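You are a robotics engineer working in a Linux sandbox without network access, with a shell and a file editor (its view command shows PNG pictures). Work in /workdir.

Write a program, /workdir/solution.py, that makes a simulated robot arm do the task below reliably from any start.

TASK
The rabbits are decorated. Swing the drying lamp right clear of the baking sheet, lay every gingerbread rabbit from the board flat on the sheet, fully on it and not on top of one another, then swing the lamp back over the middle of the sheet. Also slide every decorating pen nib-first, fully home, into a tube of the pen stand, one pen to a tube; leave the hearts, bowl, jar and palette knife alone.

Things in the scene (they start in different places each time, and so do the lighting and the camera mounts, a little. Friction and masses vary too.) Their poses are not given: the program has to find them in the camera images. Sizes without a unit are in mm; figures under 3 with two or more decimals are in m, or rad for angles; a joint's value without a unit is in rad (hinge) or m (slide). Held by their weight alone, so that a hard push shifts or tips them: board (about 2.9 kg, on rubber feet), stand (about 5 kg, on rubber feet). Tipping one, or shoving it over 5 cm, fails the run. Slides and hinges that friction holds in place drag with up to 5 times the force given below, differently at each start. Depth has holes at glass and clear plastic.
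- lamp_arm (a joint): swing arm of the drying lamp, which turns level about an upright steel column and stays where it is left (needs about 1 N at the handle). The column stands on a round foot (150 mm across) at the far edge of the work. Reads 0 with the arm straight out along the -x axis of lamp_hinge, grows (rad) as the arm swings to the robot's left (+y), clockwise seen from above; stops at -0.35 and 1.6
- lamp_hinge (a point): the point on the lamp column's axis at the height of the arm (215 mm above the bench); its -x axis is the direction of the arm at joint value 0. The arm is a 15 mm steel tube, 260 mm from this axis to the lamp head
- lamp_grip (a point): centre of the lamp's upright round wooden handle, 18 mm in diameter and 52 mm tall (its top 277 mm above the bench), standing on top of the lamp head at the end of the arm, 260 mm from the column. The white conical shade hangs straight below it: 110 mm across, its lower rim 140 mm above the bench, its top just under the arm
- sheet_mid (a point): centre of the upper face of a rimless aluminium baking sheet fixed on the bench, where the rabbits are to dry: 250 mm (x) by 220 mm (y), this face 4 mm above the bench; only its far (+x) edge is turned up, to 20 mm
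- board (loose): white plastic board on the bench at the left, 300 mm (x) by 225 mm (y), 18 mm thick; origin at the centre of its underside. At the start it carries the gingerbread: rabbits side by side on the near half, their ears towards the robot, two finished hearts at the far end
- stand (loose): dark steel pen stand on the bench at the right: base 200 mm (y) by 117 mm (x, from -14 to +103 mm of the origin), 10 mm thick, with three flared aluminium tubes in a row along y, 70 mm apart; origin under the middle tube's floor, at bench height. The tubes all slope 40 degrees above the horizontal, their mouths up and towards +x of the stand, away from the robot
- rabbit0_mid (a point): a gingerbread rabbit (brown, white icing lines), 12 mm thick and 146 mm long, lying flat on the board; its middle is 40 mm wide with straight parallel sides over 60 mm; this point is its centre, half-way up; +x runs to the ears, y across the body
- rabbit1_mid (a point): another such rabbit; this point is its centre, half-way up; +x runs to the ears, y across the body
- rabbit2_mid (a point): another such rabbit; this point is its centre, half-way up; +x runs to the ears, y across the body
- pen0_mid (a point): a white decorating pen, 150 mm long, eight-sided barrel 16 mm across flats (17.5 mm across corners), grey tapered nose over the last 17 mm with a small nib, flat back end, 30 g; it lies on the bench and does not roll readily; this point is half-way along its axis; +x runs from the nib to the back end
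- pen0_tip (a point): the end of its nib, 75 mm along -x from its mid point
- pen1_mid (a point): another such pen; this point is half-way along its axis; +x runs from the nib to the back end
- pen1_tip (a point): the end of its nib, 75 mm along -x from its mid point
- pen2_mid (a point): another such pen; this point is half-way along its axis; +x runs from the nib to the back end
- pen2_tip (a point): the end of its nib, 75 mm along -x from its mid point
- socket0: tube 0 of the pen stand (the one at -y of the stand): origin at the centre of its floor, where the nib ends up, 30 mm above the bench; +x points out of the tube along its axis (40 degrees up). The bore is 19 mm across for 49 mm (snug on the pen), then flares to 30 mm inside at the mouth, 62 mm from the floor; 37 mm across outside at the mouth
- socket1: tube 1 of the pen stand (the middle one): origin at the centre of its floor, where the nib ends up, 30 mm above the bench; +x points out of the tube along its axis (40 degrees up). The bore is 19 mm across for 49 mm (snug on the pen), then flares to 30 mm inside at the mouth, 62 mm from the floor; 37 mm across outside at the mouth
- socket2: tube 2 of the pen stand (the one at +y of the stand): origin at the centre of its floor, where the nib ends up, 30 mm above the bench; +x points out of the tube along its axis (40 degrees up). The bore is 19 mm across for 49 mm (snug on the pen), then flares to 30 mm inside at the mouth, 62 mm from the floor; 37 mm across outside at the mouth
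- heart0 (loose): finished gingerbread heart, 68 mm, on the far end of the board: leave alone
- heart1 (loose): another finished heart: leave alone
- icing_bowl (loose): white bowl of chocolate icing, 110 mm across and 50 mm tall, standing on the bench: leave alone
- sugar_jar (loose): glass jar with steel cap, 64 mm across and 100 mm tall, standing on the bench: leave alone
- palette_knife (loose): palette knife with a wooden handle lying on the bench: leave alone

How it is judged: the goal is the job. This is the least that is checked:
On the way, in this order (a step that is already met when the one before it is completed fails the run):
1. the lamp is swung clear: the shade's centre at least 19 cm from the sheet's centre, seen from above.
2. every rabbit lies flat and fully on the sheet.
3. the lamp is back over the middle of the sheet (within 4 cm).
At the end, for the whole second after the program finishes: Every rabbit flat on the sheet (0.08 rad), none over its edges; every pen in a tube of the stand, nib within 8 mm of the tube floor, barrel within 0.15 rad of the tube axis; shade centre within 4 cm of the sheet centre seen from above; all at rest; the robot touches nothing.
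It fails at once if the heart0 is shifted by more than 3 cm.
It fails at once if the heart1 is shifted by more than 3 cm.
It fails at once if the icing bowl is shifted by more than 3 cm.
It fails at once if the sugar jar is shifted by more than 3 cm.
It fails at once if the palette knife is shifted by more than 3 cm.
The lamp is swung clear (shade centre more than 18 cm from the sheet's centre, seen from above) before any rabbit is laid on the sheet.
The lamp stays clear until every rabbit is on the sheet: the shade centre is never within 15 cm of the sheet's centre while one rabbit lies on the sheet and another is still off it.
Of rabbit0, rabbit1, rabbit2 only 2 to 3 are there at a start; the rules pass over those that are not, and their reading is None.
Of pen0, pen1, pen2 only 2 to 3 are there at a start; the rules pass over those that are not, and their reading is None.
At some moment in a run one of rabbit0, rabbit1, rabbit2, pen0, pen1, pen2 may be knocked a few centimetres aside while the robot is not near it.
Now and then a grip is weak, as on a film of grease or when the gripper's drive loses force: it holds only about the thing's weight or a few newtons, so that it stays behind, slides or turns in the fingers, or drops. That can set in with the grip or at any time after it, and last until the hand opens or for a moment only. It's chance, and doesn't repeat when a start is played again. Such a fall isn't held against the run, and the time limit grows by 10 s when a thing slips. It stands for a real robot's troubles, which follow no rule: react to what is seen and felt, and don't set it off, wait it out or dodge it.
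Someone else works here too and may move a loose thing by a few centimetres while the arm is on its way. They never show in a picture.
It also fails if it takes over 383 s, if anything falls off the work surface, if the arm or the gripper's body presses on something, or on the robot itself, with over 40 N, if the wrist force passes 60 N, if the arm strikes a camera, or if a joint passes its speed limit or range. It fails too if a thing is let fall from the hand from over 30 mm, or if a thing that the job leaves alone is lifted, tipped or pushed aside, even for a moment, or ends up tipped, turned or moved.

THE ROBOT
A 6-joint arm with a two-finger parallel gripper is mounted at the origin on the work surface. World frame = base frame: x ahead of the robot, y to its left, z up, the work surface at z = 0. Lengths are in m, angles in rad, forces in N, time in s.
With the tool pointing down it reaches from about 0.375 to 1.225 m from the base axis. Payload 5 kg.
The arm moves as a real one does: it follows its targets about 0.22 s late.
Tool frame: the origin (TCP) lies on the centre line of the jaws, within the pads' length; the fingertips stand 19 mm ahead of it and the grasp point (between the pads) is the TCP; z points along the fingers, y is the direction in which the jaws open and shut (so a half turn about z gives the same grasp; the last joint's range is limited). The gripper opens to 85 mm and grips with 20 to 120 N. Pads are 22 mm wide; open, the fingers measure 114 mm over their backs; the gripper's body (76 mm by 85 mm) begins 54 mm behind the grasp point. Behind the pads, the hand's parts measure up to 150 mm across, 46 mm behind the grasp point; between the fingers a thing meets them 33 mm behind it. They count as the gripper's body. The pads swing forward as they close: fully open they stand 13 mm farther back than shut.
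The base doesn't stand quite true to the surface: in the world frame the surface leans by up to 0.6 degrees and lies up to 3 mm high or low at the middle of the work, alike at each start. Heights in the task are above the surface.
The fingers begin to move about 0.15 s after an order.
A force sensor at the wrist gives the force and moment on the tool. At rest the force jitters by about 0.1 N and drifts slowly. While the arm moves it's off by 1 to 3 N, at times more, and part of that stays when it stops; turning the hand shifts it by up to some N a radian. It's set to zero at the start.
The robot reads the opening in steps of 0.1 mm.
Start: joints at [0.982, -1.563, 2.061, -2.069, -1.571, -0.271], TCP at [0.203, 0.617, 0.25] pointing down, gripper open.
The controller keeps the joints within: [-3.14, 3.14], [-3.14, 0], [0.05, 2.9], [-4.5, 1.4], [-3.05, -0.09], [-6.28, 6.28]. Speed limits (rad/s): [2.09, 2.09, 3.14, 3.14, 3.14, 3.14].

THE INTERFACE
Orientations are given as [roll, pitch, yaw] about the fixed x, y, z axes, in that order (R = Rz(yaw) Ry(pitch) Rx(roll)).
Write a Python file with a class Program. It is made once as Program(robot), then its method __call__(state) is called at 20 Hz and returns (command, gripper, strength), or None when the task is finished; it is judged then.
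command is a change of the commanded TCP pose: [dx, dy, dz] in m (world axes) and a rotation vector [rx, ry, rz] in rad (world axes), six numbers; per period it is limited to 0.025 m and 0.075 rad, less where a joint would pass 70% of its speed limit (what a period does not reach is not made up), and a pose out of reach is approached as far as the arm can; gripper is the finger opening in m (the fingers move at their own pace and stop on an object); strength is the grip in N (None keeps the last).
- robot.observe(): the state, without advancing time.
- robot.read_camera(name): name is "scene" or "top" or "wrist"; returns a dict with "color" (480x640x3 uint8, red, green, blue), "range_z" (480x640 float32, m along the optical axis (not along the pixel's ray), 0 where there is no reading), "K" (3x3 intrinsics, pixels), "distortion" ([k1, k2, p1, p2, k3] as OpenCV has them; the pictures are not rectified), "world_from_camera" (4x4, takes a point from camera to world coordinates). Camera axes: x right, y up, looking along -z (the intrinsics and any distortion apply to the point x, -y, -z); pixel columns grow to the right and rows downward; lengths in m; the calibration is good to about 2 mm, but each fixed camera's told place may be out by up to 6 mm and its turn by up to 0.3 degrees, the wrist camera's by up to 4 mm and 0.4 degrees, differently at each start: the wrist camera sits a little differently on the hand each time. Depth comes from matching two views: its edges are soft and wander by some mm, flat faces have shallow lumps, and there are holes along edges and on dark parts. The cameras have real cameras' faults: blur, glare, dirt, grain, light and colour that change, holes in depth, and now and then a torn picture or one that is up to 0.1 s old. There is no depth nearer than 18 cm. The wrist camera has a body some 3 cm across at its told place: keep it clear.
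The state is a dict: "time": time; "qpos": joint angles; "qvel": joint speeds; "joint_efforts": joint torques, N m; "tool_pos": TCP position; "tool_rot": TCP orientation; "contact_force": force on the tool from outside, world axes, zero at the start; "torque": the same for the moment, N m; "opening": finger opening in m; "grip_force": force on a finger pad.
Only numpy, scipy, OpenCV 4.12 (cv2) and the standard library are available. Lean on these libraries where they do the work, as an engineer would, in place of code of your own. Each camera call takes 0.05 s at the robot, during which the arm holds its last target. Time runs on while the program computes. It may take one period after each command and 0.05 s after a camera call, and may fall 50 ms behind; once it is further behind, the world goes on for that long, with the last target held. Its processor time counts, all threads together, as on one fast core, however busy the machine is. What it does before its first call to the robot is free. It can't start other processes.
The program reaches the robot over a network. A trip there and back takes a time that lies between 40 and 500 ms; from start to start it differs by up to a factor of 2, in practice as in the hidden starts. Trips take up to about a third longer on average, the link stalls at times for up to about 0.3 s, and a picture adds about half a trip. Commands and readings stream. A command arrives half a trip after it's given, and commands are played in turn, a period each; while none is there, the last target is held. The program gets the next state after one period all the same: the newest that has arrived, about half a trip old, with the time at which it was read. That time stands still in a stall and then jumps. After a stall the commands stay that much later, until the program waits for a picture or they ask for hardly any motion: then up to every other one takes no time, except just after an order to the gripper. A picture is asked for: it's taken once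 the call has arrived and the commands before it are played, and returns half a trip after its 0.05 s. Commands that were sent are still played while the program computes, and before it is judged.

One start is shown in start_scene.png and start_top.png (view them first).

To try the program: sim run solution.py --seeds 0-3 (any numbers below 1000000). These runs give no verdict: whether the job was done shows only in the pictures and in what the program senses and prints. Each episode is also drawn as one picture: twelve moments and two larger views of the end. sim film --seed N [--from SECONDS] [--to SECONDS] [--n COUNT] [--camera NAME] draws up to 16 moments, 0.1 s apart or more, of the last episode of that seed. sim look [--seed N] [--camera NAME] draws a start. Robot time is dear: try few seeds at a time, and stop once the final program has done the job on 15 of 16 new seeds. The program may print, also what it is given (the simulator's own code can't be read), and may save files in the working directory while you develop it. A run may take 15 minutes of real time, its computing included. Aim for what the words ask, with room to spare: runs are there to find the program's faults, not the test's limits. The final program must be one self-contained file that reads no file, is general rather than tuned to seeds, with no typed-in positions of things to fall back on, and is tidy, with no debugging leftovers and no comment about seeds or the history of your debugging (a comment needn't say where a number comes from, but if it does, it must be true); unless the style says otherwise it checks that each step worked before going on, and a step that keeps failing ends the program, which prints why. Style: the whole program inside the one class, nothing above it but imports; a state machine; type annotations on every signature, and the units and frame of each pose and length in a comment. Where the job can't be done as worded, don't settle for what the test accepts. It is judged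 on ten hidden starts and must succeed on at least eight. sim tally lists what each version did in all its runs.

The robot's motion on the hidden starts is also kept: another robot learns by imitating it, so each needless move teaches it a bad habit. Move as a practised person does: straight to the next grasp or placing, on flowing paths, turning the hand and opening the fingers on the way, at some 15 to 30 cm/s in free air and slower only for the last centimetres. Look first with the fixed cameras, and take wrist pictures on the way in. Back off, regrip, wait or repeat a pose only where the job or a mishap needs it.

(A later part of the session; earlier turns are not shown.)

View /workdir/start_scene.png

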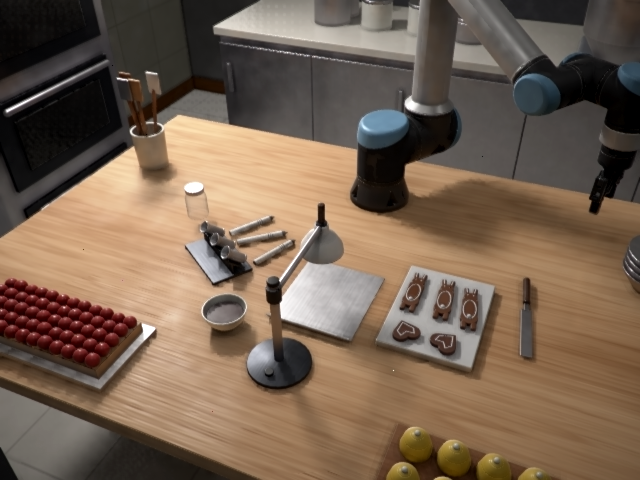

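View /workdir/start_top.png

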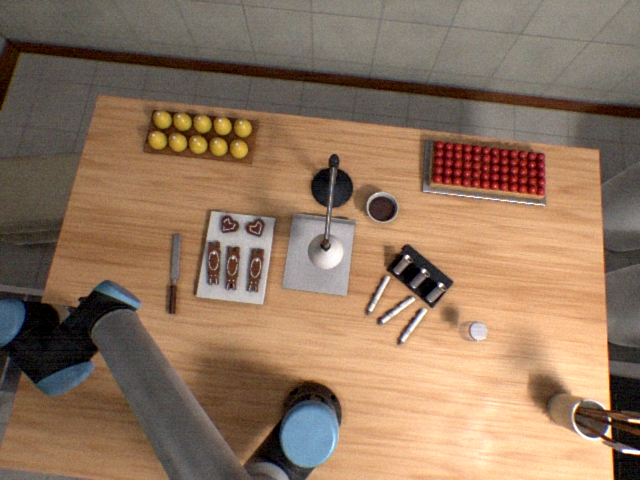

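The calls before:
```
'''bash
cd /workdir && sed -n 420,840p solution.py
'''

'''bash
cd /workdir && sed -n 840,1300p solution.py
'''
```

```text

    def _insert_pen(self) -> State:
        """Look at the stand and at the held pen on the way, then slide the pen down a free tube."""
        width = self.PEN_WIDTH
        tube = max(t for t in (-1, 0, 1) if t not in self.tubes)
        look = self._stand_pose(0.0, tube * self.TUBE_PITCH, 0.165, 0.25)
        legs = [(look, self.FAST)]
        if self.pose[2] < 0.16 and (self._near_stand(self.pose) or abs(look[3] - self.pose[3]) > 1.0):
            clear = np.r_[self.pose[:2], 0.2, self.pose[3], 0.0, 0.0]
            legs = [(self._shifted(self.pose, [0, 0, -0.05]), self.NEAR), (clear, self.FAST),
                    (self._between(clear, look, 0.85, clear[2]), self.FAST)] + legs
        elif self.pose[2] < 0.1:
            legs = [(self._at_height(self.pose, 0.12), self.FAST)] + legs
        if not (yield from self._move(legs, width=width, blend=0.06)):
            return self._pen_mishap(-0.05)
        yield from self._wait(0.1)
        view = yield from self._look()
        if not self._holding(width):
            return self._pen_mishap(-0.05)
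        if not self._locate_stand(view, self.stand[2]):
            return self._retry("the wrist camera does not show the stand", "insert pen")
        nib, self.droop = self._see_held_pen(view.frame)
        if self.slid or nib[0] < self.TUBE_LENGTH + 0.013 or abs(self.droop) > 0.3:
            return self._retry("a pen is held badly", "put pen down")
        self.hold = nib - self.PEN_LENGTH / 2 * np.array([np.cos(self.droop), 0.0, np.sin(self.droop)])
        legs = [(self._pen_pose(tube, nib, out, above), speed) for out, above, speed in (
            (0.092, 0.022, self.FAST), (0.078, 0.0, self.NEAR), (0.055, 0.0, 0.08),
            (0.006, 0.0, 0.06), (0.0, 0.0, 0.02))]

        def nib_out(pose: np.ndarray) -> float:
            return self._tube_coordinates(self._shifted(pose, nib)[None, :3], self.stand)[1][0]

        def slid_outside(pose: np.ndarray) -> bool:
            return self.slid and nib_out(pose) > self.TUBE_LENGTH
        arrived = yield from self._move(legs, width=width, blend=0.012, until=slid_outside)
        if not arrived or nib_out(self.pose) > 0.01:
            if self._holding(width) and -0.01 < self.pose[4] + self.droop - self.TUBE_SLOPE:
                yield from self._move([(self._pen_pose(tube, nib, 0.095), 0.06)], width=width)      # draw it out
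            return self._pen_mishap(self.TUBE_LOOKOUT)
        yield from self._wait(0.1)
        yield from self._release(width + 0.016)
        self.tubes[tube] = 0.0
        return "pick pen"

    def _pen_mishap(self, lookout: float) -> str:
        """Where to go on after a move with a pen was cut short."""
        if self._holding(self.PEN_WIDTH):
            return self._retry("a pen did not go in", "insert pen")
        self.opening = self.PEN_WIDTH + 0.018
        if np.linalg.norm(self._measured_position() - self.picked[:3]) < 0.07:
            self.pens.append(self.picked)
            return self._retry("a pen slipped from the fingers", "pick pen")
        self.lookout = lookout
        return self._retry("a pen slipped from the fingers", "check pens")

    def _put_pen_down(self) -> State:
        """Lay the pen on a free piece of bench to grasp it afresh, backing in so that a hanging nib trails."""
        rest = self.pen_rest
        level = np.r_[rest[:4], -np.clip(self.droop, -0.5, 0.5), 0.0]
        place = self._shifted(level, -self.hold)
        place[2] = max(place[2], 0.023) + self.MOST_SLIDE
        ahead = self._shifted(place, [0.05, 0.0, 0.0])
        legs = [(self._at_height(ahead, 0.17), self.FAST), (self._at_height(ahead, 0.10), self.FAST),
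                (self._at_height(place, place[2] + 0.01), self.NEAR), (place, 0.03)]
        yield from self._move(legs, width=self.PEN_WIDTH, blend=0.03)
        yield from self._wait(0.1)
        if not self._holding(self.PEN_WIDTH):
            return self._pen_mishap(-0.05)
        if self.pose[2] > 0.11:
            return self._retry("a pen could not be put down", "put pen down")
        yield from self._release(self.PEN_WIDTH + 0.018)
        self.pens.append(rest)
        return "pick pen"

    def _check_pens(self) -> State:
        """Look down on the stand, or beside it, until every pen is accounted for; all must be fully home."""
        yield from self._travel(self._stand_pose(self.lookout, 0.0, 0.25, 0.0), self.PEN_WIDTH + 0.018)
        view = yield from self._look()
        over_tubes, self.lookout = self.lookout == self.TUBE_LOOKOUT, self.TUBE_LOOKOUT
        if over_tubes:
            if not self._locate_stand(view, self.stand[2]):
                return self._retry("the wrist camera does not show the stand", "check pens")
            self.tubes = self._see_tubes(view)
            if any(short > 0.004 for short in self.tubes.values()):
                return self._retry("a pen is not fully home", "seat pen")
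            if len(self.tubes) >= self.pen_count and not self.pens:
                self.pens_home = True
                return "check sheet"
        self.pens = self._see_pens(view, self.pose, 0.28, self.pens)[0]
        if len(self.pens) + len(self.tubes) >= self.pen_count:
            return "pick pen"
        if over_tubes:
            self.lookout = (-0.08, 0.24, -0.14)[self.failures["a pen is missing"] % 3]
            return self._retry("a pen is missing", "pick pen" if self.pens and self.failures["a pen is missing"] > 2
                               else "check pens")
        return "check pens"

    def _seat_pen(self) -> State:
        """Take hold of the pen that stands out farthest and slide it home."""
        tube = max(self.tubes, key=self.tubes.get)
        nib, self.droop = np.array([0.10, 0.0, 0.010]), 0.0
        grasp = self._pen_pose(tube, nib, self.tubes[tube])
        self.opening = self.PEN_WIDTH + 0.018
        legs = [(self._shifted(grasp, [0, 0, -0.07]), self.FAST), (self._shifted(grasp, [0, 0, -0.015]), self.NEAR),
                (grasp, self.SLOW)]
        if (yield from self._move(legs)) and (yield from self._grip(self.PEN_WIDTH)):
            yield from self._move([(self._pen_pose(tube, nib, 0.0), 0.02)], width=self.PEN_WIDTH)
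            yield from self._wait(0.1)
        yield from self._release(self.PEN_WIDTH + 0.016)
        return "check pens"

    def _near_stand(self, pose: np.ndarray) -> bool:
        """Over, beside or in front of the stand, rather than on the open bench behind it."""
        return bool(self._local(pose[None, :2], self.stand)[0, 0] > -0.04) and self._gap(pose, self.stand) < 0.3

    def _pen_order(self, pens: list[np.ndarray]) -> list[np.ndarray]:
        """Pens that lie in the way at the stand first, then from left to right as the tubes are filled."""
        return sorted(pens, key=lambda p: (not self._near_stand(p), -self._local(p[None, :2], self.stand)[0, 1]))

    def _stand_pose(self, x: float, y: float, z: float, pitch: float) -> np.ndarray:
        """The pose at x, y, z of the stand's frame, the tool's x towards the tubes' floors."""
        yaw = self.stand[2]
        return np.r_[self.stand[:2] + x * self._heading(yaw) + y * self._heading(yaw + np.pi / 2), z,
                     yaw + np.pi, pitch, 0.0]

    def _pen_pose(self, tube: int, nib: np.ndarray, out: float, above: float = 0.0) -> np.ndarray:
        """The pose that holds the nib (tool frame) out m from a tube's floor and above m over its axis."""
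        floor = self._stand_pose(0.0, tube * self.TUBE_PITCH, self.TUBE_FLOOR_Z, self.TUBE_SLOPE)
        goal = self._shifted(floor, [-out, 0.0, -above])
        goal[4] -= self.droop
        return self._shifted(goal, -nib)

    # ------------------------------------------------------------------ grasping

    def _look_poses(self, thing: np.ndarray) -> list[np.ndarray]:
        """Where to look for a thing from: close above its last known pose, and failing that from higher up."""
        z = self.OVER_PENS_Z if self._near_stand(thing) else max(self.LOOK_Z, thing[2] + 0.095)
        return [np.r_[thing[:2], height, thing[3], 0.0, 0.0] for height in (z, self.SEARCH_Z)]

    def _in_full_view(self, thing: np.ndarray) -> bool:
        """Whether the hand is close enough above a thing for the wrist camera to show all that is beside it."""
        along, across = self._local(thing[None, :2], self.pose[[0, 1, 3]])[0]
        return self.pose[2] < thing[2] + 0.185 and -0.035 < along < 0.04 and abs(across) < 0.095

    @staticmethod
    def _without(things: list[np.ndarray], thing: np.ndarray) -> list[np.ndarray]:
        return [other for other in things if other is not thing]

    @staticmethod
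    def _reach(opening: float) -> float:
        """How far the fingertips stand ahead of the TCP: the pads swing on 57 mm links."""
        return float(np.sqrt(0.057 ** 2 - (opening / 2 - 0.006) ** 2)) - 0.0374

    def _surroundings(self, view: View, thing: np.ndarray) -> np.ndarray:
        """Points round a thing, in its frame: those in view, and the tubes and stowed pens, seen or not."""
        points = [view.points[np.linalg.norm(view.points[:, :2] - thing[:2], axis=1) < 0.16]]
        for tube in (-1, 0, 1):
            floor = self._stand_pose(0.0, tube * self.TUBE_PITCH, self.TUBE_FLOOR_Z, self.TUBE_SLOPE)
            out, turn = np.mgrid[0:self.PEN_LENGTH if tube in self.tubes else self.TUBE_LENGTH:0.002,
                                 0:2 * np.pi:0.4].reshape(2, -1)
            radius = np.interp(out, [0.049, 0.062, 0.063], [self.TUBE_RADIUS, 0.0185, self.PEN_WIDTH / 2])
            points.append(floor[:3] + np.column_stack([-out, radius * np.cos(turn), radius * np.sin(turn)])
                          @ self._rotation(floor).T)
        return (np.vstack(points) - thing[:3]) @ self._rotation(thing)

    def _hand_fits(self, local: np.ndarray) -> bool:
        """Whether knuckles, body and camera keep clear of points given from the fingertips, tool axes."""
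        x, y, z = local.T
        knuckles = (z < -0.035) & (np.abs(x) < 0.023) & (np.abs(y) < np.interp(-z, [0.035, 0.06], [0.045, 0.07]))
        body = (z < -0.068) & (np.abs(x) < 0.042) & (np.abs(y) < 0.05)
        camera = (z < -0.12) & (x > 0) & (x < 0.105) & (np.abs(y) < 0.05)
        self.score += [int(np.sum(knuckles | body | camera))]
        return np.sum(knuckles | body | camera) < 40

    def _plan_grasp(self, view: View, thing: np.ndarray, width: float, thickness: float,
                    offsets: Sequence[float]) -> Optional[tuple[np.ndarray, float]]:
        """Grasp pose and opening at the first offset along the thing with room for the hand, if any has."""
        local = self._surroundings(view, thing)
        for tips in (thickness / 2 - self.TIP_GAP, -0.0005):        # the usual depth, then a shallow one
            raised = local[local[:, 2] < tips + 0.0005]
            plans = []
            for offset in offsets:
                x, y = np.abs(raised[:, :2] - [offset, 0.0]).T
                beside = np.sort(y[(x < self.PAD_HALF_WIDTH + 0.002) & (y > width / 2 + 0.004)])
                room = beside[12] if len(beside) > 12 else np.inf
                opening = min(2 * (room - self.FINGER_THICKNESS - 0.001), self.opening)
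                if opening >= width + 0.004 and self._hand_fits(raised - [offset, 0.0, tips]):
                    plans.append((self._shifted(thing, [offset, 0.0, tips - self._reach(width)]), opening))
                    if opening >= width + 0.009:
                        break
            if plans:
                return max(plans, key=lambda plan: plan[1])
        return None

    def _take(self, thing: np.ndarray, grasp: np.ndarray, opening: float, width: float,
              meanwhile: Optional[Callable[[], None]]) -> Steps:
        """Go down to the grasp pose and close on the thing; True if it is in the hand."""
        self.opening = opening
        direct = self._gap(self.pose, grasp) < 0.04 and abs(grasp[3] - self.pose[3]) < 0.4
        drop = 0.055 if direct and not self._near_stand(grasp) else self.pose[2] - grasp[2]
        above = self._shifted(grasp, [0, 0, -drop])
        legs = [(above, self.FAST), (self._shifted(grasp, [0, 0, -0.010]), 0.16), (grasp, self.SLOW)]
        if (yield from self._move(legs, blend=0.03)) and (yield from self._grip(width, meanwhile)):
            self.picked, self.hold = thing, (thing[:3] - grasp[:3]) @ self._rotation(grasp)
            return True
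        yield from self._release(opening)
        return False

    def _drag_free(self, view: View, thing: np.ndarray, shape: Shape, thickness: float) -> Steps:
        """Rest the shut fingertips on a hemmed-in thing and slide it towards the freest side."""
        local = self._surroundings(view, thing)
        size = shape.points[shape.weights > 0].max(axis=0)
        others = local[(local[:, 2] < thickness / 2 - 0.005) & np.any(np.abs(local[:, :2]) > size + 0.003, axis=1)]
        hollows = local[local[:, 2] > thickness / 2 + 0.008]

        def hindrance(slide: np.ndarray) -> float:
            swept = np.abs(others[:, :2] - slide * 0.6) < size + np.abs(slide) * 0.6 - 0.001
            return np.sum(np.all(swept, axis=1)) + np.sum(np.linalg.norm(hollows[:, :2] - slide, axis=1) < 0.015)
        slides = np.array([(0.0, 0.026), (0.0, -0.026), (0.065, 0.0), (-0.065, 0.0)])
        bias = (0, 0, 40, 150) if size[1] > self.PEN_WIDTH else (150, 150, 0, 40)     # a pen would roll sideways
        slide = slides[np.argmin([hindrance(s) + b for s, b in zip(slides, bias)])]
        offsets = [x for x in (0.0, 0.025, -0.025, 0.05, -0.05)
                   if self._hand_fits(local - [x, 0.0, -thickness / 2])
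                   and np.sum(np.all(np.abs(others[:, :2] - [x, 0.0]) < 0.016, axis=1)
                              & (others[:, 2] < -thickness / 2 - 0.002)) < 12]
        if not offsets:
            return
        touch = self._shifted(thing, [offsets[0], 0.0, -thickness / 2 - self._reach(0.0) - 0.003])
        self.opening = 0.0
        if not (yield from self._move([(self._shifted(touch, [0, 0, -0.06]), self.FAST),
                                       (self._shifted(touch, [0, 0, -0.008]), self.NEAR), (touch, 0.02)], blend=0.03)):
            return
        yield from self._wait(0.7)
        force, down = self.now["contact_force"].copy(), self._rotation(touch)[:, 2]

        def pressing() -> float:
            return float((force - self.now["contact_force"]) @ down)
        while pressing() < 1.5 and (self.pose - touch)[:3] @ down < 0.008:
            yield self._command(self._shifted(self.pose, [0.0, 0.0, 5e-5]))
        yield self._command(self._shifted(self.pose, [0.0, 0.0, (self._measured_position() - self.pose[:3]) @ down]))
        count = int(np.linalg.norm(slide) / 0.0012)
        for _ in range(count):
            yield self._command(self._shifted(self.pose, np.r_[slide / count, np.clip(5 - pressing(), -20, 5) * 2e-6]))
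        yield from self._wait(0.2)
        thing[:3] += self._rotation(thing)[:, :2] @ slide

    def _grip(self, width: float, meanwhile: Optional[Callable[[], None]] = None) -> Steps:
        """Close the fingers; True if they stop on something of the given width."""
        yield from self._wait(0.05)
        self.opening = 0.0
        yield from self._wait(0.05)
        if meanwhile:
            meanwhile()
        start, history = self.now["time"], []
        while self.now["time"] < start + 2.5:
            yield from self._wait(self.PERIOD)
            if not history or self.now["time"] > history[-1][0]:
                history.append((self.now["time"], self.now["opening"]))
            still = len(history) > 2 and abs(history[-3][1] - history[-1][1]) < 0.0004
            if still and (self.now["grip_force"] > 5.0 or self.now["opening"] < width + 0.002):
                break
        self.gripped, self.slid = self.now["opening"], False
        return abs(self.gripped - width) < 0.004

    def _release(self, opening: float) -> Steps:
        """Open the fingers and wait until they are seen to let go."""
        enough = min(self.now["opening"] + 0.003, opening - 0.002)
        self.opening, start = opening, self.now["time"]
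        while self.now["opening"] < enough and self.now["time"] < start + 2.5:
            yield from self._wait(self.PERIOD)

    def _holding(self, width: float) -> bool:
        """Whether the thing is still in the hand; notes too if the grip has given, which changes the opening."""
        self.slid |= abs(self.now["opening"] - self.gripped) > 0.00035
        return self.now["opening"] > width - 0.006

    # ------------------------------------------------------------------ motion

    def _travel(self, goal: np.ndarray, opening: Optional[float] = None) -> Steps:
        """Draw the fingers back from what they were at, then go to the goal in free air."""
        legs = []
        lamp = self._gap(self.pose, self.handle) < 0.03 and self.pose[2] > 0.2
        if lamp and self._gap(self.pose, goal) > 0.03:
            clear = self._at_height(self.pose, self.OVER_HANDLE_Z + 0.01)
            legs = [clear, self._between(clear, goal, min(0.1 / self._gap(clear, goal), 0.5), clear[2])]
        elif self.pose[2] < self.OVER_PENS_Z - 0.005 and self._near_stand(self.pose) and self.pose[4] < 0.35:
            legs = [self._shifted(self.pose, [0, 0, self.pose[2] - self.OVER_PENS_Z - 0.02])]
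        elif self.pose[2] < self.LOOK_Z - 0.01 or self.pose[4] > 0.35:
            legs = [self._shifted(self.pose, [0, 0, -max(0.06, 0.1 - self.pose[2])])]
        last = legs[-1] if legs else self.pose
        across = self._gap(last, goal)
        if across > 0.09 and abs(last[2] - goal[2]) < 0.5 * across:     # arch over, to come down on the goal
            legs.append(self._between(last, goal, 1 - 0.055 / across, goal[2] + 0.03))
        return (yield from self._move([(pose, self.FAST) for pose in legs + [goal]], blend=0.04, opening=opening))

    def _move(self, legs: list[tuple[np.ndarray, float]], width: Optional[float] = None,
              blend: float = 0.1, bump: float = BUMP, opening: Optional[float] = None,
              until: Callable[[np.ndarray], bool] = lambda pose: False) -> Steps:
        """Flow through (pose, speed) legs; False on a bump, or if the held thing of this width is lost.

        The fingers take up the new opening on the way, once they are clear of what they were round.
        The move ends early before a pose for which until is true.
        """
        force = self.now["contact_force"].copy()
        trail = []
        poses = self._trajectory(legs, blend)
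        for count, pose in enumerate(poses, 1):
            if until(pose):
                break
            trail.append(self.pose)
            clear = pose[2] > self.LOOK_Z - 0.025 and np.linalg.norm(pose[:3] - trail[0][:3]) > 0.05
            if opening is not None and (clear or trail[0][2] > self.OVER_HANDLE_Z or count == len(poses)):
                self.opening = opening
            yield self._command(pose)
            if width is not None and not self._holding(width):
                if pose[2] < self._measured_position()[2]:      # do not come down on the fallen thing
                    yield from self._back_off(trail)
                return False
            if np.linalg.norm(self.now["contact_force"] - [force, self.free_force], axis=1).min() > bump:
                yield from self._back_off(trail)
                return False
        return True

    def _back_off(self, trail: list[np.ndarray]) -> Steps:
        """Retrace the commanded poses to just before the one at which the bump was felt."""
        felt = int(np.argmin(np.linalg.norm(np.array(trail)[:, :3] - self._measured_position(), axis=1)))
        for pose in trail[max(felt - 2, 0):][::-1]:
            yield self._command(pose)
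        yield from self._wait(0.5)

    def _trajectory(self, legs: list[tuple[np.ndarray, float]], blend: float) -> np.ndarray:
        """One pose a period along the legs, corners rounded over up to blend m, from rest to rest."""
        scale = np.r_[np.ones(3), np.full(3, self.LEVER)]
        corners, limits = [self.pose * scale], []
        for pose, speed in legs:
            if np.linalg.norm(pose * scale - corners[-1]) > 2e-4:
                corners.append(pose * scale)
                limits.append(speed)
        if not limits:
            return np.zeros((0, 6))
        edges = np.diff(corners, axis=0)
        lengths = np.linalg.norm(edges, axis=1)
        edges /= lengths[:, None]
        rounding = np.r_[0.0, np.minimum(blend, 0.49 * np.minimum(lengths[:-1], lengths[1:])), 0.0]
        path, caps = [corners[0][None]], [[0.0]]
        for i, corner in enumerate(corners[1:]):
            begin, end = corners[i] + edges[i] * rounding[i], corner - edges[i] * rounding[i + 1]
            count = int(np.linalg.norm(end - begin) / 0.001) + 2
            path.append(np.linspace(begin, end, count + 1)[1:])
            caps.append(np.full(count, limits[i]))
            if i + 1 < len(edges):
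                t = np.linspace(0.0, 1.0, 21)[1:, None]
                path.append(corner + rounding[i + 1] * (t ** 2 * edges[i + 1] - (1 - t) ** 2 * edges[i]))
                bend = np.linalg.norm(edges[i + 1] - edges[i]) + 1e-9
                caps.append(np.minimum(np.linspace(limits[i], limits[i + 1], 20),
                                       np.sqrt(2.5 * self.ACCELERATION * rounding[i + 1] / bend)))
        path, squared = np.vstack(path), np.concatenate(caps) ** 2
        squared[-1] = 0.0
        distance = np.r_[0.0, np.cumsum(np.linalg.norm(np.diff(path, axis=0), axis=1))]
        gain = 2 * self.ACCELERATION * distance
        squared = np.minimum.accumulate(squared - gain) + gain
        squared = np.minimum.accumulate((squared + gain)[::-1])[::-1] - gain
        speed = np.sqrt(np.maximum(squared, 0.0))
        time = np.r_[0.0, np.cumsum(2 * np.diff(distance) / (speed[1:] + speed[:-1]))]
        ticks = np.linspace(0.0, time[-1], int(time[-1] / self.PERIOD) + 2)[1:]
        return np.column_stack([np.interp(ticks, time, column) for column in path.T]) / scale

    def _command(self, pose: np.ndarray) -> np.ndarray:
        """The change of the commanded pose, world axes, that makes it this bench pose."""
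        target = self.world_from_bench @ self._transform(self._rotation(pose), pose[:3])
        turn = Rotation.from_matrix(target[:3, :3] @ self.sent[:3, :3].T).as_rotvec()
        command = np.r_[target[:3, 3] - self.sent[:3, 3], turn]
        self.pose, self.sent = pose, target
        return command

    def _wait(self, seconds: float) -> Steps:
        for _ in range(round(seconds / self.PERIOD)):
            yield np.zeros(6)

    # ------------------------------------------------------------------ geometry

    def _tool_frame(self) -> np.ndarray:
        """The measured tool frame in the world frame."""
        return self._transform(Rotation.from_euler("xyz", self.now["tool_rot"]).as_matrix(), self.now["tool_pos"])

    def _measured_position(self) -> np.ndarray:
        """The measured TCP, bench frame."""
        return self._apply(np.linalg.inv(self.world_from_bench), self.now["tool_pos"])

    @staticmethod
    def _transform(rotation: np.ndarray, position: np.ndarray) -> np.ndarray:
        return np.vstack([np.column_stack([rotation, position]), [0.0, 0.0, 0.0, 1.0]])

    @staticmethod
    def _apply(transform: np.ndarray, points: np.ndarray) -> np.ndarray:
        return points @ transform[:3, :3].T + transform[:3, 3]

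    @staticmethod
    def _rotation(pose: np.ndarray) -> np.ndarray:
        return Rotation.from_euler("xyz", [np.pi + pose[5], pose[4], pose[3]]).as_matrix()

    def _shifted(self, pose: np.ndarray, offset: Sequence[float]) -> np.ndarray:
        """The pose moved by an offset in its own tool frame."""
        return np.r_[pose[:3] + self._rotation(pose) @ offset, pose[3:]]

    @staticmethod
    def _at_height(pose: np.ndarray, z: float) -> np.ndarray:
        return np.r_[pose[:2], z, pose[3:]]

    def _between(self, start: np.ndarray, goal: np.ndarray, share: float, z: float) -> np.ndarray:
        return self._at_height(start + share * (goal - start), z)

    @staticmethod
    def _heading(yaw: float) -> np.ndarray:
        return np.array([np.cos(yaw), np.sin(yaw)])

    @staticmethod
    def _gap(first: np.ndarray, second: np.ndarray) -> float:
        """Distance between two poses, spots or points, seen from above."""
        return float(np.linalg.norm(first[:2] - second[:2]))
```

```text

    @staticmethod
    def _local(points: np.ndarray, spot: np.ndarray) -> np.ndarray:
        """x, y of bench points in a spot's own frame."""
        cos, sin = np.cos(spot[2]), np.sin(spot[2])
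        return (points[:, :2] - spot[:2]) @ np.array([[cos, -sin], [sin, cos]])

    @staticmethod
    def _placed(points: np.ndarray, spot: np.ndarray) -> np.ndarray:
        """x, y in the bench frame of points given in a spot's own frame."""
        cos, sin = np.cos(spot[2]), np.sin(spot[2])
        return points @ np.array([[cos, sin], [-sin, cos]]) + spot[:2]

    def _footprint(self, shape: Shape, spot: np.ndarray) -> np.ndarray:
        return self._placed(shape.points[shape.weights > 0], spot)

    @staticmethod
    def _fit_plane(points: np.ndarray, bands: Sequence[float]) -> tuple[np.ndarray, np.ndarray]:
        """a, b, c of z = a x + b y + c, and which points lie on it, narrowing through the bands (m)."""
        design = np.column_stack([points[:, :2], np.ones(len(points))])
        plane = np.array([0.0, 0.0, np.median(points[:, 2])])
        for band in bands:
            inliers = np.abs(design @ plane - points[:, 2]) < band
            plane = np.linalg.lstsq(design[inliers], points[inliers, 2], rcond=None)[0]
        return plane, inliers

    # ------------------------------------------------------------------ cameras

    def _cloud(self, name: str, frame: dict, step: int) -> tuple[np.ndarray, np.ndarray]:
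        """Camera-frame points and brightness of every step-th pixel that has depth."""
        if name not in self.rays:
            x, y = cv2.initInverseRectificationMap(frame["K"], frame["distortion"], None, np.eye(3),
                                                   frame["range_z"].shape[::-1], cv2.CV_32FC1)
            self.rays[name] = np.dstack([x, -y, -np.ones_like(x)])
        depth = frame["range_z"]
        valid = depth > 0
        if name == "wrist":     # drop the stray points that hang between a near edge and what is behind it
            depth, square = depth * np.float32(self.depth_scale), np.ones((3, 3), np.uint8)
            valid &= cv2.dilate(depth, square) - cv2.erode(np.where(valid, depth, np.float32(9)), square) < 0.011
        depth, valid = depth[::step, ::step], valid[::step, ::step]
        return (self.rays[name][::step, ::step][valid] * depth[valid, None],
                frame["color"][::step, ::step, 1][valid])

    def _bench_plane(self, points: np.ndarray, within: float) -> tuple[np.ndarray, np.ndarray]:
        """The work surface's plane and a sample of its points, from among those within m of z = 0."""
        low = points[np.abs(points[:, 2]) < within]
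        low = low[::len(low) // 3000 + 1]
        plane, inliers = self._fit_plane(low, within * np.array([0.6, 0.4, 0.25, 0.2, 0.2]))
        return plane, low[inliers]

    def _top_view(self) -> View:
        """The top camera's points, with heights taken from the bench as that camera sees it."""
        frame = self.robot.read_camera("top")
        points, grey = self._cloud("top", frame, 1)
        points = self._apply(frame["world_from_camera"], points)
        work = (np.hypot(points[:, 0], points[:, 1]) < 1.2) & (points[:, 0] > 0.1) & (np.abs(points[:, 1]) < 0.7)
        points, grey = points[work], grey[work]
        plane = self._bench_plane(points, 0.025)[0]
        points[:, 2] -= points[:, :2] @ plane[:2] + plane[2]
        points[:, :2] += self.top_shift
        return self.View(points, grey, 0.004, frame)

    def _wrist_frame(self) -> dict:
        """A wrist picture, taken again if torn: one row then differs sharply from the next."""
        for _ in range(2):
            frame = self.robot.read_camera("wrist")
            change = np.abs(np.diff(cv2.blur(frame["color"][..., 1].astype(np.float32), (5, 1)), axis=0)).mean(axis=1)
            if np.all(change[1:-1] < 2.6 * np.maximum(change[:-2], change[2:]) + 0.1):
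                break
        return frame

    def _wrist_view(self, frame: dict) -> View:
        points, grey = self._cloud("wrist", frame, 2)
        bench_from_camera = np.linalg.inv(self.world_from_bench) @ frame["world_from_camera"] @ self.camera_fix
        return self.View(self._apply(bench_from_camera, points), grey, 0.002, frame)

    def _look(self) -> Steps:
        """A wrist view as the arm comes to rest; taken again if it is late, which misplaces the bench in it."""
        yield from self._wait(0.1)
        for _ in range(2):
            view = self._wrist_view(self._wrist_frame())
            heights = view.points[::7, 2]
            halves = np.array_split(np.r_[heights[heights > -0.02], 0.0, 0.0], 2)
            lowest = np.array([np.percentile(half, 3) for half in halves])
            if np.all((lowest > -0.0028) & (lowest < 0.0012)):
                break
            print('retake', lowest)
        self.now = self.robot.observe()
        self.free_force = self.now["contact_force"].copy()
        if np.abs(self.now["qvel"]).max() < 0.003 and np.linalg.norm(self.now["tool_pos"] - self.sent[:3, 3]) > 0.003:
            self.sent = self._tool_frame()      # the controller cut a command short: make it up in the next one
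        return view

    def _project(self, frame: dict, points: np.ndarray, fix: np.ndarray) -> np.ndarray:
        """Wrist camera pixels of points in the tool frame."""
        local = self._apply(np.linalg.inv(self.tool_from_camera @ fix), points) * [1, -1, -1]
        return cv2.projectPoints(local, np.zeros(3), np.zeros(3), frame["K"], frame["distortion"])[0][:, 0]

    def _scale_depth(self, frame: dict) -> None:
        """Scale the wrist camera's depth so that the lamp's handle stands at its known height."""
        points = self._apply(frame["world_from_camera"], self._cloud("wrist", frame, 2)[0])
        plane = self._bench_plane(points, 0.012)[0]
        points[:, 2] -= points[:, :2] @ plane[:2] + plane[2]
        top = points[(np.linalg.norm(points[:, :2] - self.handle, axis=1) < 0.04)
                     & (np.abs(points[:, 2] - self.HANDLE_TOP) < 0.005)]
        if len(top) > 60:
            face = np.argsort(np.linalg.norm(top[:, :2] - np.median(top[:, :2], axis=0), axis=1))[:50]
            self.depth_scale *= self.HANDLE_TOP / float(np.median(top[face, 2]))

    def _calibrate(self, frames: list[dict]) -> bool:
        """Solve for the wrist camera's true mounting and for the bench plane.

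        The open fingertips in the first picture fix the camera's place on the hand; the bench,
        seen in pictures with the hand turned differently, fixes its tilt.
        """
        def fix_of(x: np.ndarray) -> np.ndarray:
            return self._transform(Rotation.from_rotvec(x[3:6]).as_matrix(), x[:3])

        # Rows of: a point on a pad's outline, the edge's direction, the way out of the pad (tool frame).
        half, rows = self.now["opening"] / 2, []
        for side in (-1, 1):
            rows += [(x, side * half, 0.0046, 1, 0, 0, 0, -side, 0) for x in np.linspace(-0.006, 0.006, 8)]
            rows += [(-0.0100, side * half, z, 0, 0, 1, 0, -side, 0) for z in np.linspace(-0.017, -0.002, 8)]
            rows += [(0.0110, side * (half + y), 0.0016, 0, 1, 0, 1, 0, 0) for y in np.linspace(0.0015, 0.005, 8)]
        model, along, outward = np.split(np.array(rows), 3, axis=1)
        first = frames[0]
        hole = (first["range_z"] == 0).astype(np.float32)
        green = cv2.GaussianBlur(first["color"][..., 1].astype(np.float32), (0, 0), 0.8)
        benches = []
        for frame in frames:
            told = frame["world_from_camera"]
            seen = self._bench_plane(self._apply(told, self._cloud("wrist", frame, 4)[0]), 0.012)[1]
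            benches.append((told, self._apply(np.linalg.inv(told), seen[::len(seen) // 200 + 1])))

        def residuals(x: np.ndarray) -> np.ndarray:
            fix = fix_of(x)
            clouds = np.vstack([self._apply(told @ fix, points) for told, points in benches])
            return np.r_[np.sum((self._project(first, model, fix) - edge) * normal, axis=1),
                         (clouds[:, 2] - clouds[:, :2] @ x[6:8] - x[8]) / 0.001, x[3:6] / 0.005]

        x = np.zeros(9)
        for fine in (False, False, True):
            rough = x
            pixels = self._project(first, model, fix_of(x))
            normal = (self._project(first, model + 0.001 * along, fix_of(x)) - pixels)[:, ::-1] * [1, -1]
            out = self._project(first, model + 0.001 * outward, fix_of(x)) - pixels
            normal *= (np.sign(np.sum(normal * out, axis=1)) / np.linalg.norm(normal, axis=1))[:, None]
            steps = np.linspace(-5, 5, 41) if fine else np.linspace(-20, 20, 41)        # pixels
            lines = (pixels[:, None] + steps[:, None] * normal[:, None]).transpose(2, 0, 1)[::-1]
            if fine:        # where the dark pad gives way to the bench
                rise = np.gradient(map_coordinates(green, lines, order=1), axis=1)
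                rise = np.clip(rise - 0.5 * rise.max(axis=1, keepdims=True), 1e-6, None)
                offset = rise @ steps / rise.sum(axis=1)
            else:           # the pads are too near to have depth
                offset = map_coordinates(hole, lines, order=1).sum(axis=1) - 21.5
            edge = pixels + offset[:, None] * normal
            fit = least_squares(residuals, x, loss="soft_l1", x_scale=0.001, max_nfev=6)
            x = fit.x
        torn = abs(x[0] - rough[0]) > 0.0015        # the colour picture is out of line with the depth
        if torn or np.median(np.abs(fit.fun[:len(model)])) > 0.7 or np.abs(x[:3]).max() > 0.008:
            return False
        self.camera_fix = fix_of(x)
        self.world_from_bench = self._transform(Rotation.from_rotvec([x[7], -x[6], 0.0]).as_matrix(), [0, 0, x[8]])
        self.pose = np.r_[self._apply(np.linalg.inv(self.world_from_bench), self.sent[:3, 3]), self.pose[3:]]
        return True

    # ------------------------------------------------------------------ finding things

    def _shape(self, half_outline: list[tuple[float, float]], rim: float, spacing: float) -> Shape:
        """Sample points within an outline and over a rim outside it; the arguments are in mm."""
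        half = np.array(half_outline, dtype=float)
        outline = np.vstack([half, half[::-1] * [1, -1]]).astype(np.float32)
        reach = (np.abs(outline).max(axis=0) + rim) // spacing + 1
        grid = spacing * (np.mgrid[-reach[0]:reach[0], -reach[1]:reach[1]].reshape(2, -1).T + 0.5)
        depth = np.array([cv2.pointPolygonTest(outline, (x, y), True) for x, y in grid])
        inside, outside = (depth > 0) & (depth < 3 * rim), (depth <= 0) & (depth > -rim)
        weights = 0.5 * inside / inside.sum() - 0.5 * outside / outside.sum()
        return self.Shape(grid[inside | outside] / 1000, weights[inside | outside])

    def _chart(self, points: np.ndarray, centre: np.ndarray, half: Any, cell: float) -> Chart:
        """Heights seen from above, over half m (one figure, or x and y) each way from the centre."""
        origin = centre[:2] - half
        size = np.ceil(2 * np.ones(2) * half / cell).astype(int)
        index = np.round((points[:, :2] - origin) / cell).astype(int)
        keep = np.all((index >= 0) & (index < size), axis=1) & (points[:, 2] > -0.02) & (points[:, 2] < 0.3)
        flat = np.ravel_multi_index(index[keep].T, size)
        total, count = (cv2.GaussianBlur(np.bincount(flat, weights, size.prod()).reshape(size).astype(np.float32),
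                                         (3, 3), 0.6) for weights in (points[keep, 2], None))
        return self.Chart(origin, cell, np.where(count > 0.15, total / np.maximum(count, 0.15), np.nan))

    @staticmethod
    def _evidence(height: np.ndarray, level: float, softness: float) -> np.ndarray:
        """+1 where a height is above the level, -1 where it is below, 0 where unseen."""
        return np.nan_to_num(np.clip((height - level) / softness, -1, 1)).astype(np.float32)

    def _sample(self, chart: Chart, image: np.ndarray, points: np.ndarray) -> np.ndarray:
        cells = ((points - chart.origin) / chart.cell).astype(np.float32)
        return cv2.remap(image, cells[None, :, ::-1].copy(), None, cv2.INTER_LINEAR)[0]

    def _match(self, chart: Chart, evidence: np.ndarray, shape: Shape, yaws: np.ndarray,
               least: float, most: int) -> list[np.ndarray]:
        """Up to most spots, best first, where the shape fits the evidence with a score (-1 to 1) over least."""
        shrink = max(round(0.004 / chart.cell), 1)
        coarse = cv2.blur(evidence, (shrink, shrink), anchor=(0, 0))[::shrink, ::shrink]
        cell = chart.cell * shrink
        reach = int(np.linalg.norm(shape.points, axis=1).max() / cell) + 1
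        size = 2 * reach + 1
        scores = []
        for yaw in yaws:
            index = np.round(self._placed(shape.points, np.array([0, 0, yaw])) / cell).astype(int) + reach
            kernel = np.bincount(index[:, 0] * size + index[:, 1], shape.weights, size * size).reshape(size, size)
            scores.append(cv2.filter2D(coarse, -1, kernel.astype(np.float32), borderType=cv2.BORDER_CONSTANT))
        best, turn = np.max(scores, axis=0), np.argmax(scores, axis=0)
        places = chart.origin + cell * np.indices(best.shape).reshape(2, -1).T
        best, turn = best.ravel(), turn.ravel()
        size_xy = np.abs(shape.points[shape.weights > 0]).max(axis=0)
        spots = []
        for _ in range(most):
            peak = best.argmax()
            if best[peak] < 0.75 * least:
                break
            start = np.r_[places[peak], yaws[turn[peak]]]
            fit = minimize(lambda s: -self._sample(chart, evidence, self._placed(shape.points, s)) @ shape.weights,
                           start, method="Nelder-Mead",
                           options={"initial_simplex": start + np.vstack([np.zeros(3), np.diag([0.003, 0.003, 0.04])]),
                                    "xatol": 5e-4, "fatol": 1e-3, "maxfev": 80})
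            if -fit.fun > least:
                spots.append(fit.x)
            self.score = getattr(self, 'score', []) + [round(-fit.fun, 2)]
            best[np.all(np.abs(self._local(places, fit.x)) < 1.5 * size_xy, axis=1)] = -1
            best[peak] = -1
        return spots

    def _fit_shade(self, view: View, near: np.ndarray) -> Optional[np.ndarray]:
        """x, y of the axis of the shade, if its flank is seen round the given x, y."""
        points = view.points[(view.points[:, 2] > 0.155) & (view.points[:, 2] < 0.192)]
        flank = points[np.linalg.norm(points[:, :2] - near, axis=1) < 0.065]
        flank = flank[::len(flank) // 1500 + 1]
        if len(flank) < 40:
            return None
        radius = np.interp(flank[:, 2], [0.155, 0.170, 0.186, 0.192], [0.053, 0.045, 0.036, 0.028])
        fit = least_squares(lambda centre: np.linalg.norm(flank[:, :2] - centre, axis=1) - radius, near,
                            loss="cauchy", f_scale=0.002)
        return fit.x if np.median(np.abs(fit.fun)) < 1.5 * view.cell else None

    def _locate_lamp(self, view: View, chart: Chart) -> bool:
        """The shade gives the handle's place and the arm's direction gives the hinge."""
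        shade = self._match(chart, self._evidence(chart.height, 0.1, 0.03), self.shade_shape, np.zeros(1), 0.45, 1)
        centre = self._fit_shade(view, shade[0][:2]) if shade else None
        if centre is None:
            return False
        points = view.points
        offsets = points[(points[:, 2] > 0.213) & (points[:, 2] < 0.232), :2] - centre
        offsets = offsets[np.abs(np.linalg.norm(offsets, axis=1) - 0.16) < 0.07]
        if len(offsets) < 20:
            return False
        direction = np.median(offsets / np.linalg.norm(offsets, axis=1)[:, None], axis=0)
        direction = offsets[np.abs(offsets @ [-direction[1], direction[0]]) < 0.012].mean(axis=0)
        self.handle, self.hinge = centre, centre + self.LAMP_ARM * direction / np.linalg.norm(direction)
        return True

    def _locate_sheet(self, chart: Chart) -> bool:
        """The sheet is the low step of its size under the lamp, its +x towards the lamp's column."""
        height = np.where(chart.height < 0.03, chart.height, np.nan)
        sheet = self._match(chart, self._evidence(height, self.SHEET_TOP / 2, 0.0015), self.sheet_shape,
                            np.arange(-0.4, 0.41, 0.05), 0.4, 1)
        if not sheet or abs(self._gap(sheet[0], self.hinge) - self.LAMP_ARM) > 0.04:
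            return False
        self.sheet = sheet[0]
        return True

    def _overhang(self, view: View) -> bool:
        """Whether something as high as a rabbit lies across, or just outside, one of the sheet's flat edges."""
        chart = self._chart(view.points, self.sheet, 0.2, 0.003)
        rabbit = ((chart.height > 0.0105) & (chart.height < 0.017)).astype(np.uint8)
        cells = np.argwhere(cv2.morphologyEx(rabbit, cv2.MORPH_OPEN, np.ones((3, 3))))
        local = self._local(chart.origin + chart.cell * cells, self.sheet)
        beyond = np.max(np.abs(local) - self.SHEET_HALF, axis=1)
        return np.sum((beyond > -0.002) & (beyond < 0.035) & (local[:, 0] < 0.105)) > 5

    def _tube_coordinates(self, points: np.ndarray, stand: np.ndarray) -> tuple[np.ndarray, ...]:
        """For bench points: the nearest tube, and m out along, to the side of and above its axis."""
        x, y = self._local(points, stand).T
        z = points[:, 2] - self.TUBE_FLOOR_Z
        tube = np.clip(np.round(y / self.TUBE_PITCH), -1, 1)
        cos, sin = self._heading(self.TUBE_SLOPE)
        return tube, x * cos + z * sin, y - tube * self.TUBE_PITCH, z * cos - x * sin

    def _on_stand(self, points: np.ndarray, stand: np.ndarray, margin: float) -> np.ndarray:
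        """Which bench points are within margin m of the stand's base, ramp or tubes."""
        out, side, above = self._tube_coordinates(points, stand)[1:]
        x, y = self._local(points, stand).T
        over_base = (np.abs(y) < 0.100 + margin) & (x > -0.014 - margin) & (x < 0.103 + margin)
        ramp = (above < margin - self.RAMP_DROP) & (out < 0.055)
        outside = np.interp(out, [0.049, self.TUBE_LENGTH], [self.TUBE_RADIUS, 0.0185])
        tubes = (out > -0.01) & (out < self.TUBE_LENGTH + margin) & (np.hypot(side, above) < outside + margin)
        return over_base & ((points[:, 2] < 0.010 + margin) | ramp) | tubes

    def _locate_stand(self, view: View, yaw: Optional[float]) -> bool:
        """Match the stand's base: anywhere on the right, or near its last spot and this yaw."""
        if yaw is None:
            chart, yaws = self._chart(view.points, np.array([0.55, -0.33]), 0.32, 0.004), np.arange(-1.6, 1.6, 0.12)
        else:
            chart, yaws = self._chart(view.points, self.stand, 0.24, 0.004), yaw + np.arange(-0.48, 0.5, 0.08)
        evidence = self._evidence(np.where(chart.height < 0.09, chart.height, np.nan), 0.0055, 0.003)
        spots = []
        for base in self._match(chart, evidence, self.base_shape, yaws, 0.3, 3 if yaw is None else 1):
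            if self._heading(base[2]) @ base[:2] < 0:       # the mouths face away from the robot
                base[2] -= np.pi * np.sign(base[2])
            spots.append(np.r_[self._placed(np.array([-0.0445, 0.0]), base), base[2]])
        for spot in spots + ([] if yaw is None else [self.stand]):
            stand = self._fit_stand(view, spot)
            if stand is not None:
                self.stand = stand
                return True
        return False

    def _fit_stand(self, view: View, stand: np.ndarray) -> Optional[np.ndarray]:
        """Refine a spot by fitting the tubes' and the ramp's surfaces; None if they do not fit."""
        x, y = self._local(view.points, stand).T
        near = view.points[(np.abs(x - 0.025) < 0.05) & (np.abs(y) < 0.1) & (view.points[:, 2] > 0.02)]
        near = near[::len(near) // 4000 + 1]

        def off_surface(spot: np.ndarray) -> np.ndarray:
            side, above = self._tube_coordinates(near[use], spot)[2:]
            return np.where(tubes[use], np.hypot(side, above) - self.TUBE_RADIUS, above + self.RAMP_DROP)

        for band in (0.012, 0.006, 0.003):
            tube, out, side, above = self._tube_coordinates(near, stand)
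            tubes = (np.abs(np.hypot(side, above) - self.TUBE_RADIUS) < band) & (above > 0.005)
            ramp = (np.abs(above + self.RAMP_DROP) < band) & (np.abs(side) > 0.02)
            use = (tubes | ramp) & (out > 0.004) & (out < 0.044)
            if np.sum(use & tubes) < 15:
                return None
            stand = least_squares(off_surface, stand, loss="soft_l1", f_scale=band / 4, x_scale=[1, 1, 15],
                                  xtol=1e-4).x
        self.score += [round(np.mean(self._on_stand(near[out < self.TUBE_LENGTH], stand, 1.5 * view.cell)), 2)]
        return stand if np.mean(self._on_stand(near[out < self.TUBE_LENGTH], stand, 1.5 * view.cell)) > 0.75 else None

    def _see_tubes(self, view: View) -> dict[int, float]:
        """The tubes that hold a pen, and how far each pen is short of home."""
        tube, out, side, above = self._tube_coordinates(view.points, self.stand)
        barrel = (np.hypot(side, above) < 0.018) & (out > self.TUBE_LENGTH + 0.008)
        filled = {}
        for index in (-1, 0, 1):
            along = np.sort(out[barrel & (tube == index) & (out < 0.23)])
            if np.sum(along < 0.1) > 30 and np.sum(along > 0.12) > 30:
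                end = np.percentile(along[along < np.percentile(along, 90) + 0.015], 98)
                filled[index] = float(end - self.PEN_LENGTH)
        return filled

    def _see_held_pen(self, frame: dict) -> tuple[np.ndarray, float]:
        """The held pen's nib (tool frame) and its droop, from its outline: it is too near to have depth."""
        expected = self.hold + [self.PEN_LENGTH / 2, 0.0, 0.0]
        column, row = self._project(frame, np.array([[0.018, 0.0, self.hold[2]]]), self.camera_fix)[0].astype(int)
        hole = cv2.morphologyEx((frame["range_z"][:row + 1] == 0).astype(np.uint8), cv2.MORPH_OPEN, np.ones((5, 5)))
        labels = cv2.connectedComponents(hole)[1]
        pen = (labels == labels[row, column]) & (hole > 0)
        pen[:, :column - 70] = pen[:, column + 70:] = False
        rows = np.flatnonzero(pen.any(axis=1))
        if len(rows) < 100 or pen[rows[8]].sum() > 0.7 * pen[rows[80]].sum():      # no nib ahead of the fingers
            return np.zeros(3), 0.0
        barrel = rows[70:]
        left, right = pen[barrel].argmax(axis=1), pen.shape[1] - 1 - pen[barrel, ::-1].argmax(axis=1)

        def nib_of(x: np.ndarray) -> np.ndarray:    # x: grasp to nib, droop, the axis's z at the grasp
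            return np.array([x[0] * np.cos(x[1]), 0.0, x[2] + x[0] * np.sin(x[1])])

        def residuals(x: np.ndarray) -> np.ndarray:
            axis = np.linspace(nib_of(x), [0.0, 0.0, x[2]], 8)
            sides = [self._project(frame, axis + [0.0, y, 0.0], self.camera_fix) for y in (-0.010, 0.010)]
            return np.r_[(np.interp(barrel, sides[0][:, 1], sides[0][:, 0]) - left) / 8,
                         (np.interp(barrel, sides[1][:, 1], sides[1][:, 0]) - right) / 8,
                         sides[0][0, 1] - rows[0] - 1, (x[2] - self.hold[2]) / 0.001]
        x = least_squares(residuals, [expected[0], 0.0, self.hold[2]], x_scale=[1, 10, 1]).x
        print('held', x.round(4), expected.round(4))
        if abs(x[1]) < 0.12:        # within the noise: the pen lies as it was gripped
            x[1:] = 0.0, self.hold[2]
        return nib_of(x), float(x[1])

    def _track(self, chart: Chart, evidence: np.ndarray, shape: Shape, known: list[np.ndarray],
               seen: list[np.ndarray]) -> list[np.ndarray]:
        """The poses just seen, and those known before whose places this view does not show to be empty."""
        kept = []
        for pose in known:
            points = self._footprint(shape, pose[[0, 1, 3]])
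            values = self._sample(chart, evidence, points)
            for other in seen:
                size = np.abs(shape.points).max(axis=0)
                values[np.all(np.abs(self._local(points, other[[0, 1, 3]])) < size, axis=1)] = -1
            if values.mean() > -0.3:
                kept.append(pose)
        return seen + kept

    def _rough_rabbits(self, view: View, centre: np.ndarray, half: float, support: float) -> list[np.ndarray]:
        """Poses of the rabbits that the top camera shows lying flat on a face support m above the bench."""
        chart = self._chart(view.points, centre, half, view.cell)
        z = support + self.RABBIT_THICKNESS / 2
        evidence = self._evidence(np.where(chart.height < 0.06, chart.height, np.nan), z, 0.003)
        return [np.r_[spot[:2], z, self._rabbit_yaw(spot[2]), 0.0, 0.0]
                for spot in self._match(chart, evidence, self.rabbit_shape, np.arange(0, np.pi, 0.15), 0.5, 3)]

    @staticmethod
    def _rabbit_yaw(yaw: float) -> float:
        """Of a rabbit's two hand yaws, the one with the camera on the robot's side."""
        return np.pi / 2 + (yaw + np.pi / 2) % np.pi

    def _see_rabbits(self, view: View, centre: np.ndarray, half: float,
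                     known: list[np.ndarray]) -> tuple[list[np.ndarray], list[np.ndarray]]:
        """Poses of all rabbits, and of those in this wrist view: narrow things raised over what is round them."""
        chart = self._chart(view.points, centre, half, view.cell)
        window = np.ones((int(0.09 / chart.cell) | 1,) * 2, np.uint8)
        support = cv2.morphologyEx(cv2.blur(np.nan_to_num(chart.height, nan=0.05), (3, 3)), cv2.MORPH_OPEN, window)
        evidence = self._evidence(np.where(chart.height < 0.06, chart.height - support, np.nan), 0.0075, 0.003)
        seen = []
        for spot in self._match(chart, evidence, self.rabbit_shape, np.arange(0, np.pi, 0.15), 0.5, 5):
            values = self._sample(chart, evidence, self._footprint(self.rabbit_shape, spot))
            spot[2] = self._rabbit_yaw(spot[2])
            local = np.column_stack([self._local(view.points, spot), view.points[:, 2]])
            face = local[(np.abs(local[:, 0]) < 0.05) & (np.abs(local[:, 1]) < 0.014)]
            if np.mean(values < -0.3) > 0.2 or len(face) < 60 or self._gap(spot, self.stand) < 0.08:
                continue
            along, across, top = self._fit_plane(face, (0.02, 0.005, 0.003))[0]
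            pitch = -np.arctan(along)
            tilt = np.array([pitch, np.arctan(across * np.cos(pitch))])
            tilt *= np.abs(tilt).max() > 0.04
            seen.append(self._shifted(np.r_[spot[:2], top, spot[2], tilt], [0, 0, self.RABBIT_THICKNESS / 2]))
        return self._track(chart, evidence, self.rabbit_shape, known, seen), seen

    def _rough_pens(self, view: View) -> None:
        """Bring the loose pens up to date from a top view of the bench behind the stand."""
        self.pens, seen = self._see_pens(view, self._placed(np.array([-0.1, 0.0]), self.stand), 0.23, self.pens)
        self.pen_count = max(self.pen_count, min(len(seen), 3))

    def _see_pens(self, view: View, centre: np.ndarray, half: float,
                  known: list[np.ndarray]) -> tuple[list[np.ndarray], list[np.ndarray]]:
        """Poses of all loose pens, and of those in this view: thin white things that are not part of the stand."""
        rough = view.cell > 0.003
        points = view.points.copy()
        tube, out, side, above = self._tube_coordinates(points, self.stand)
        stowed = np.isin(tube, list(self.tubes)) & (out > 0) & (np.hypot(side, above) < 0.02)
        points[stowed | self._on_stand(points, self.stand, 0.010 if rough else 0.004), 2] = 0.0
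        chart = self._chart(points, centre, half, view.cell)
        evidence = self._evidence(np.where(chart.height < 0.14, chart.height, np.nan), 0.006 if rough else 0.010, 0.003)
        disc = cv2.getStructuringElement(cv2.MORPH_ELLIPSE, (int(0.037 / view.cell) | 1,) * 2)
        evidence[cv2.morphologyEx((evidence > 0).astype(np.uint8), cv2.MORPH_OPEN, disc) > 0] = -1      # too wide
        seen = []
        for spot in self._match(chart, evidence, self.pen_shape, np.arange(0, np.pi, 0.09), 0.5, 5):
            solid = np.mean(self._sample(chart, evidence, self._footprint(self.pen_shape, spot)) < -0.3) < 0.2
            lip = self._gap(spot, self.hinge) < 0.2     # the sheet's turned-up edge looks like a pen
            pen = self._pen_at(view._replace(points=points), spot, rough) if solid and not lip else None
            if pen is not None:
                seen.append(pen)
        return self._track(chart, evidence, self.pen_shape, known, seen), seen

    def _pen_at(self, view: View, spot: np.ndarray, rough: bool) -> Optional[np.ndarray]:
        """The pose of the pen that was matched at a spot, with its slope and its nib's end; None if it is no pen."""
        along, across = self._local(view.points, spot).T
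        z = view.points[:, 2]
        crest = (np.abs(across) < 0.004) & (z > 0.005)
        barrel = crest & (np.abs(along) < 0.055)
```

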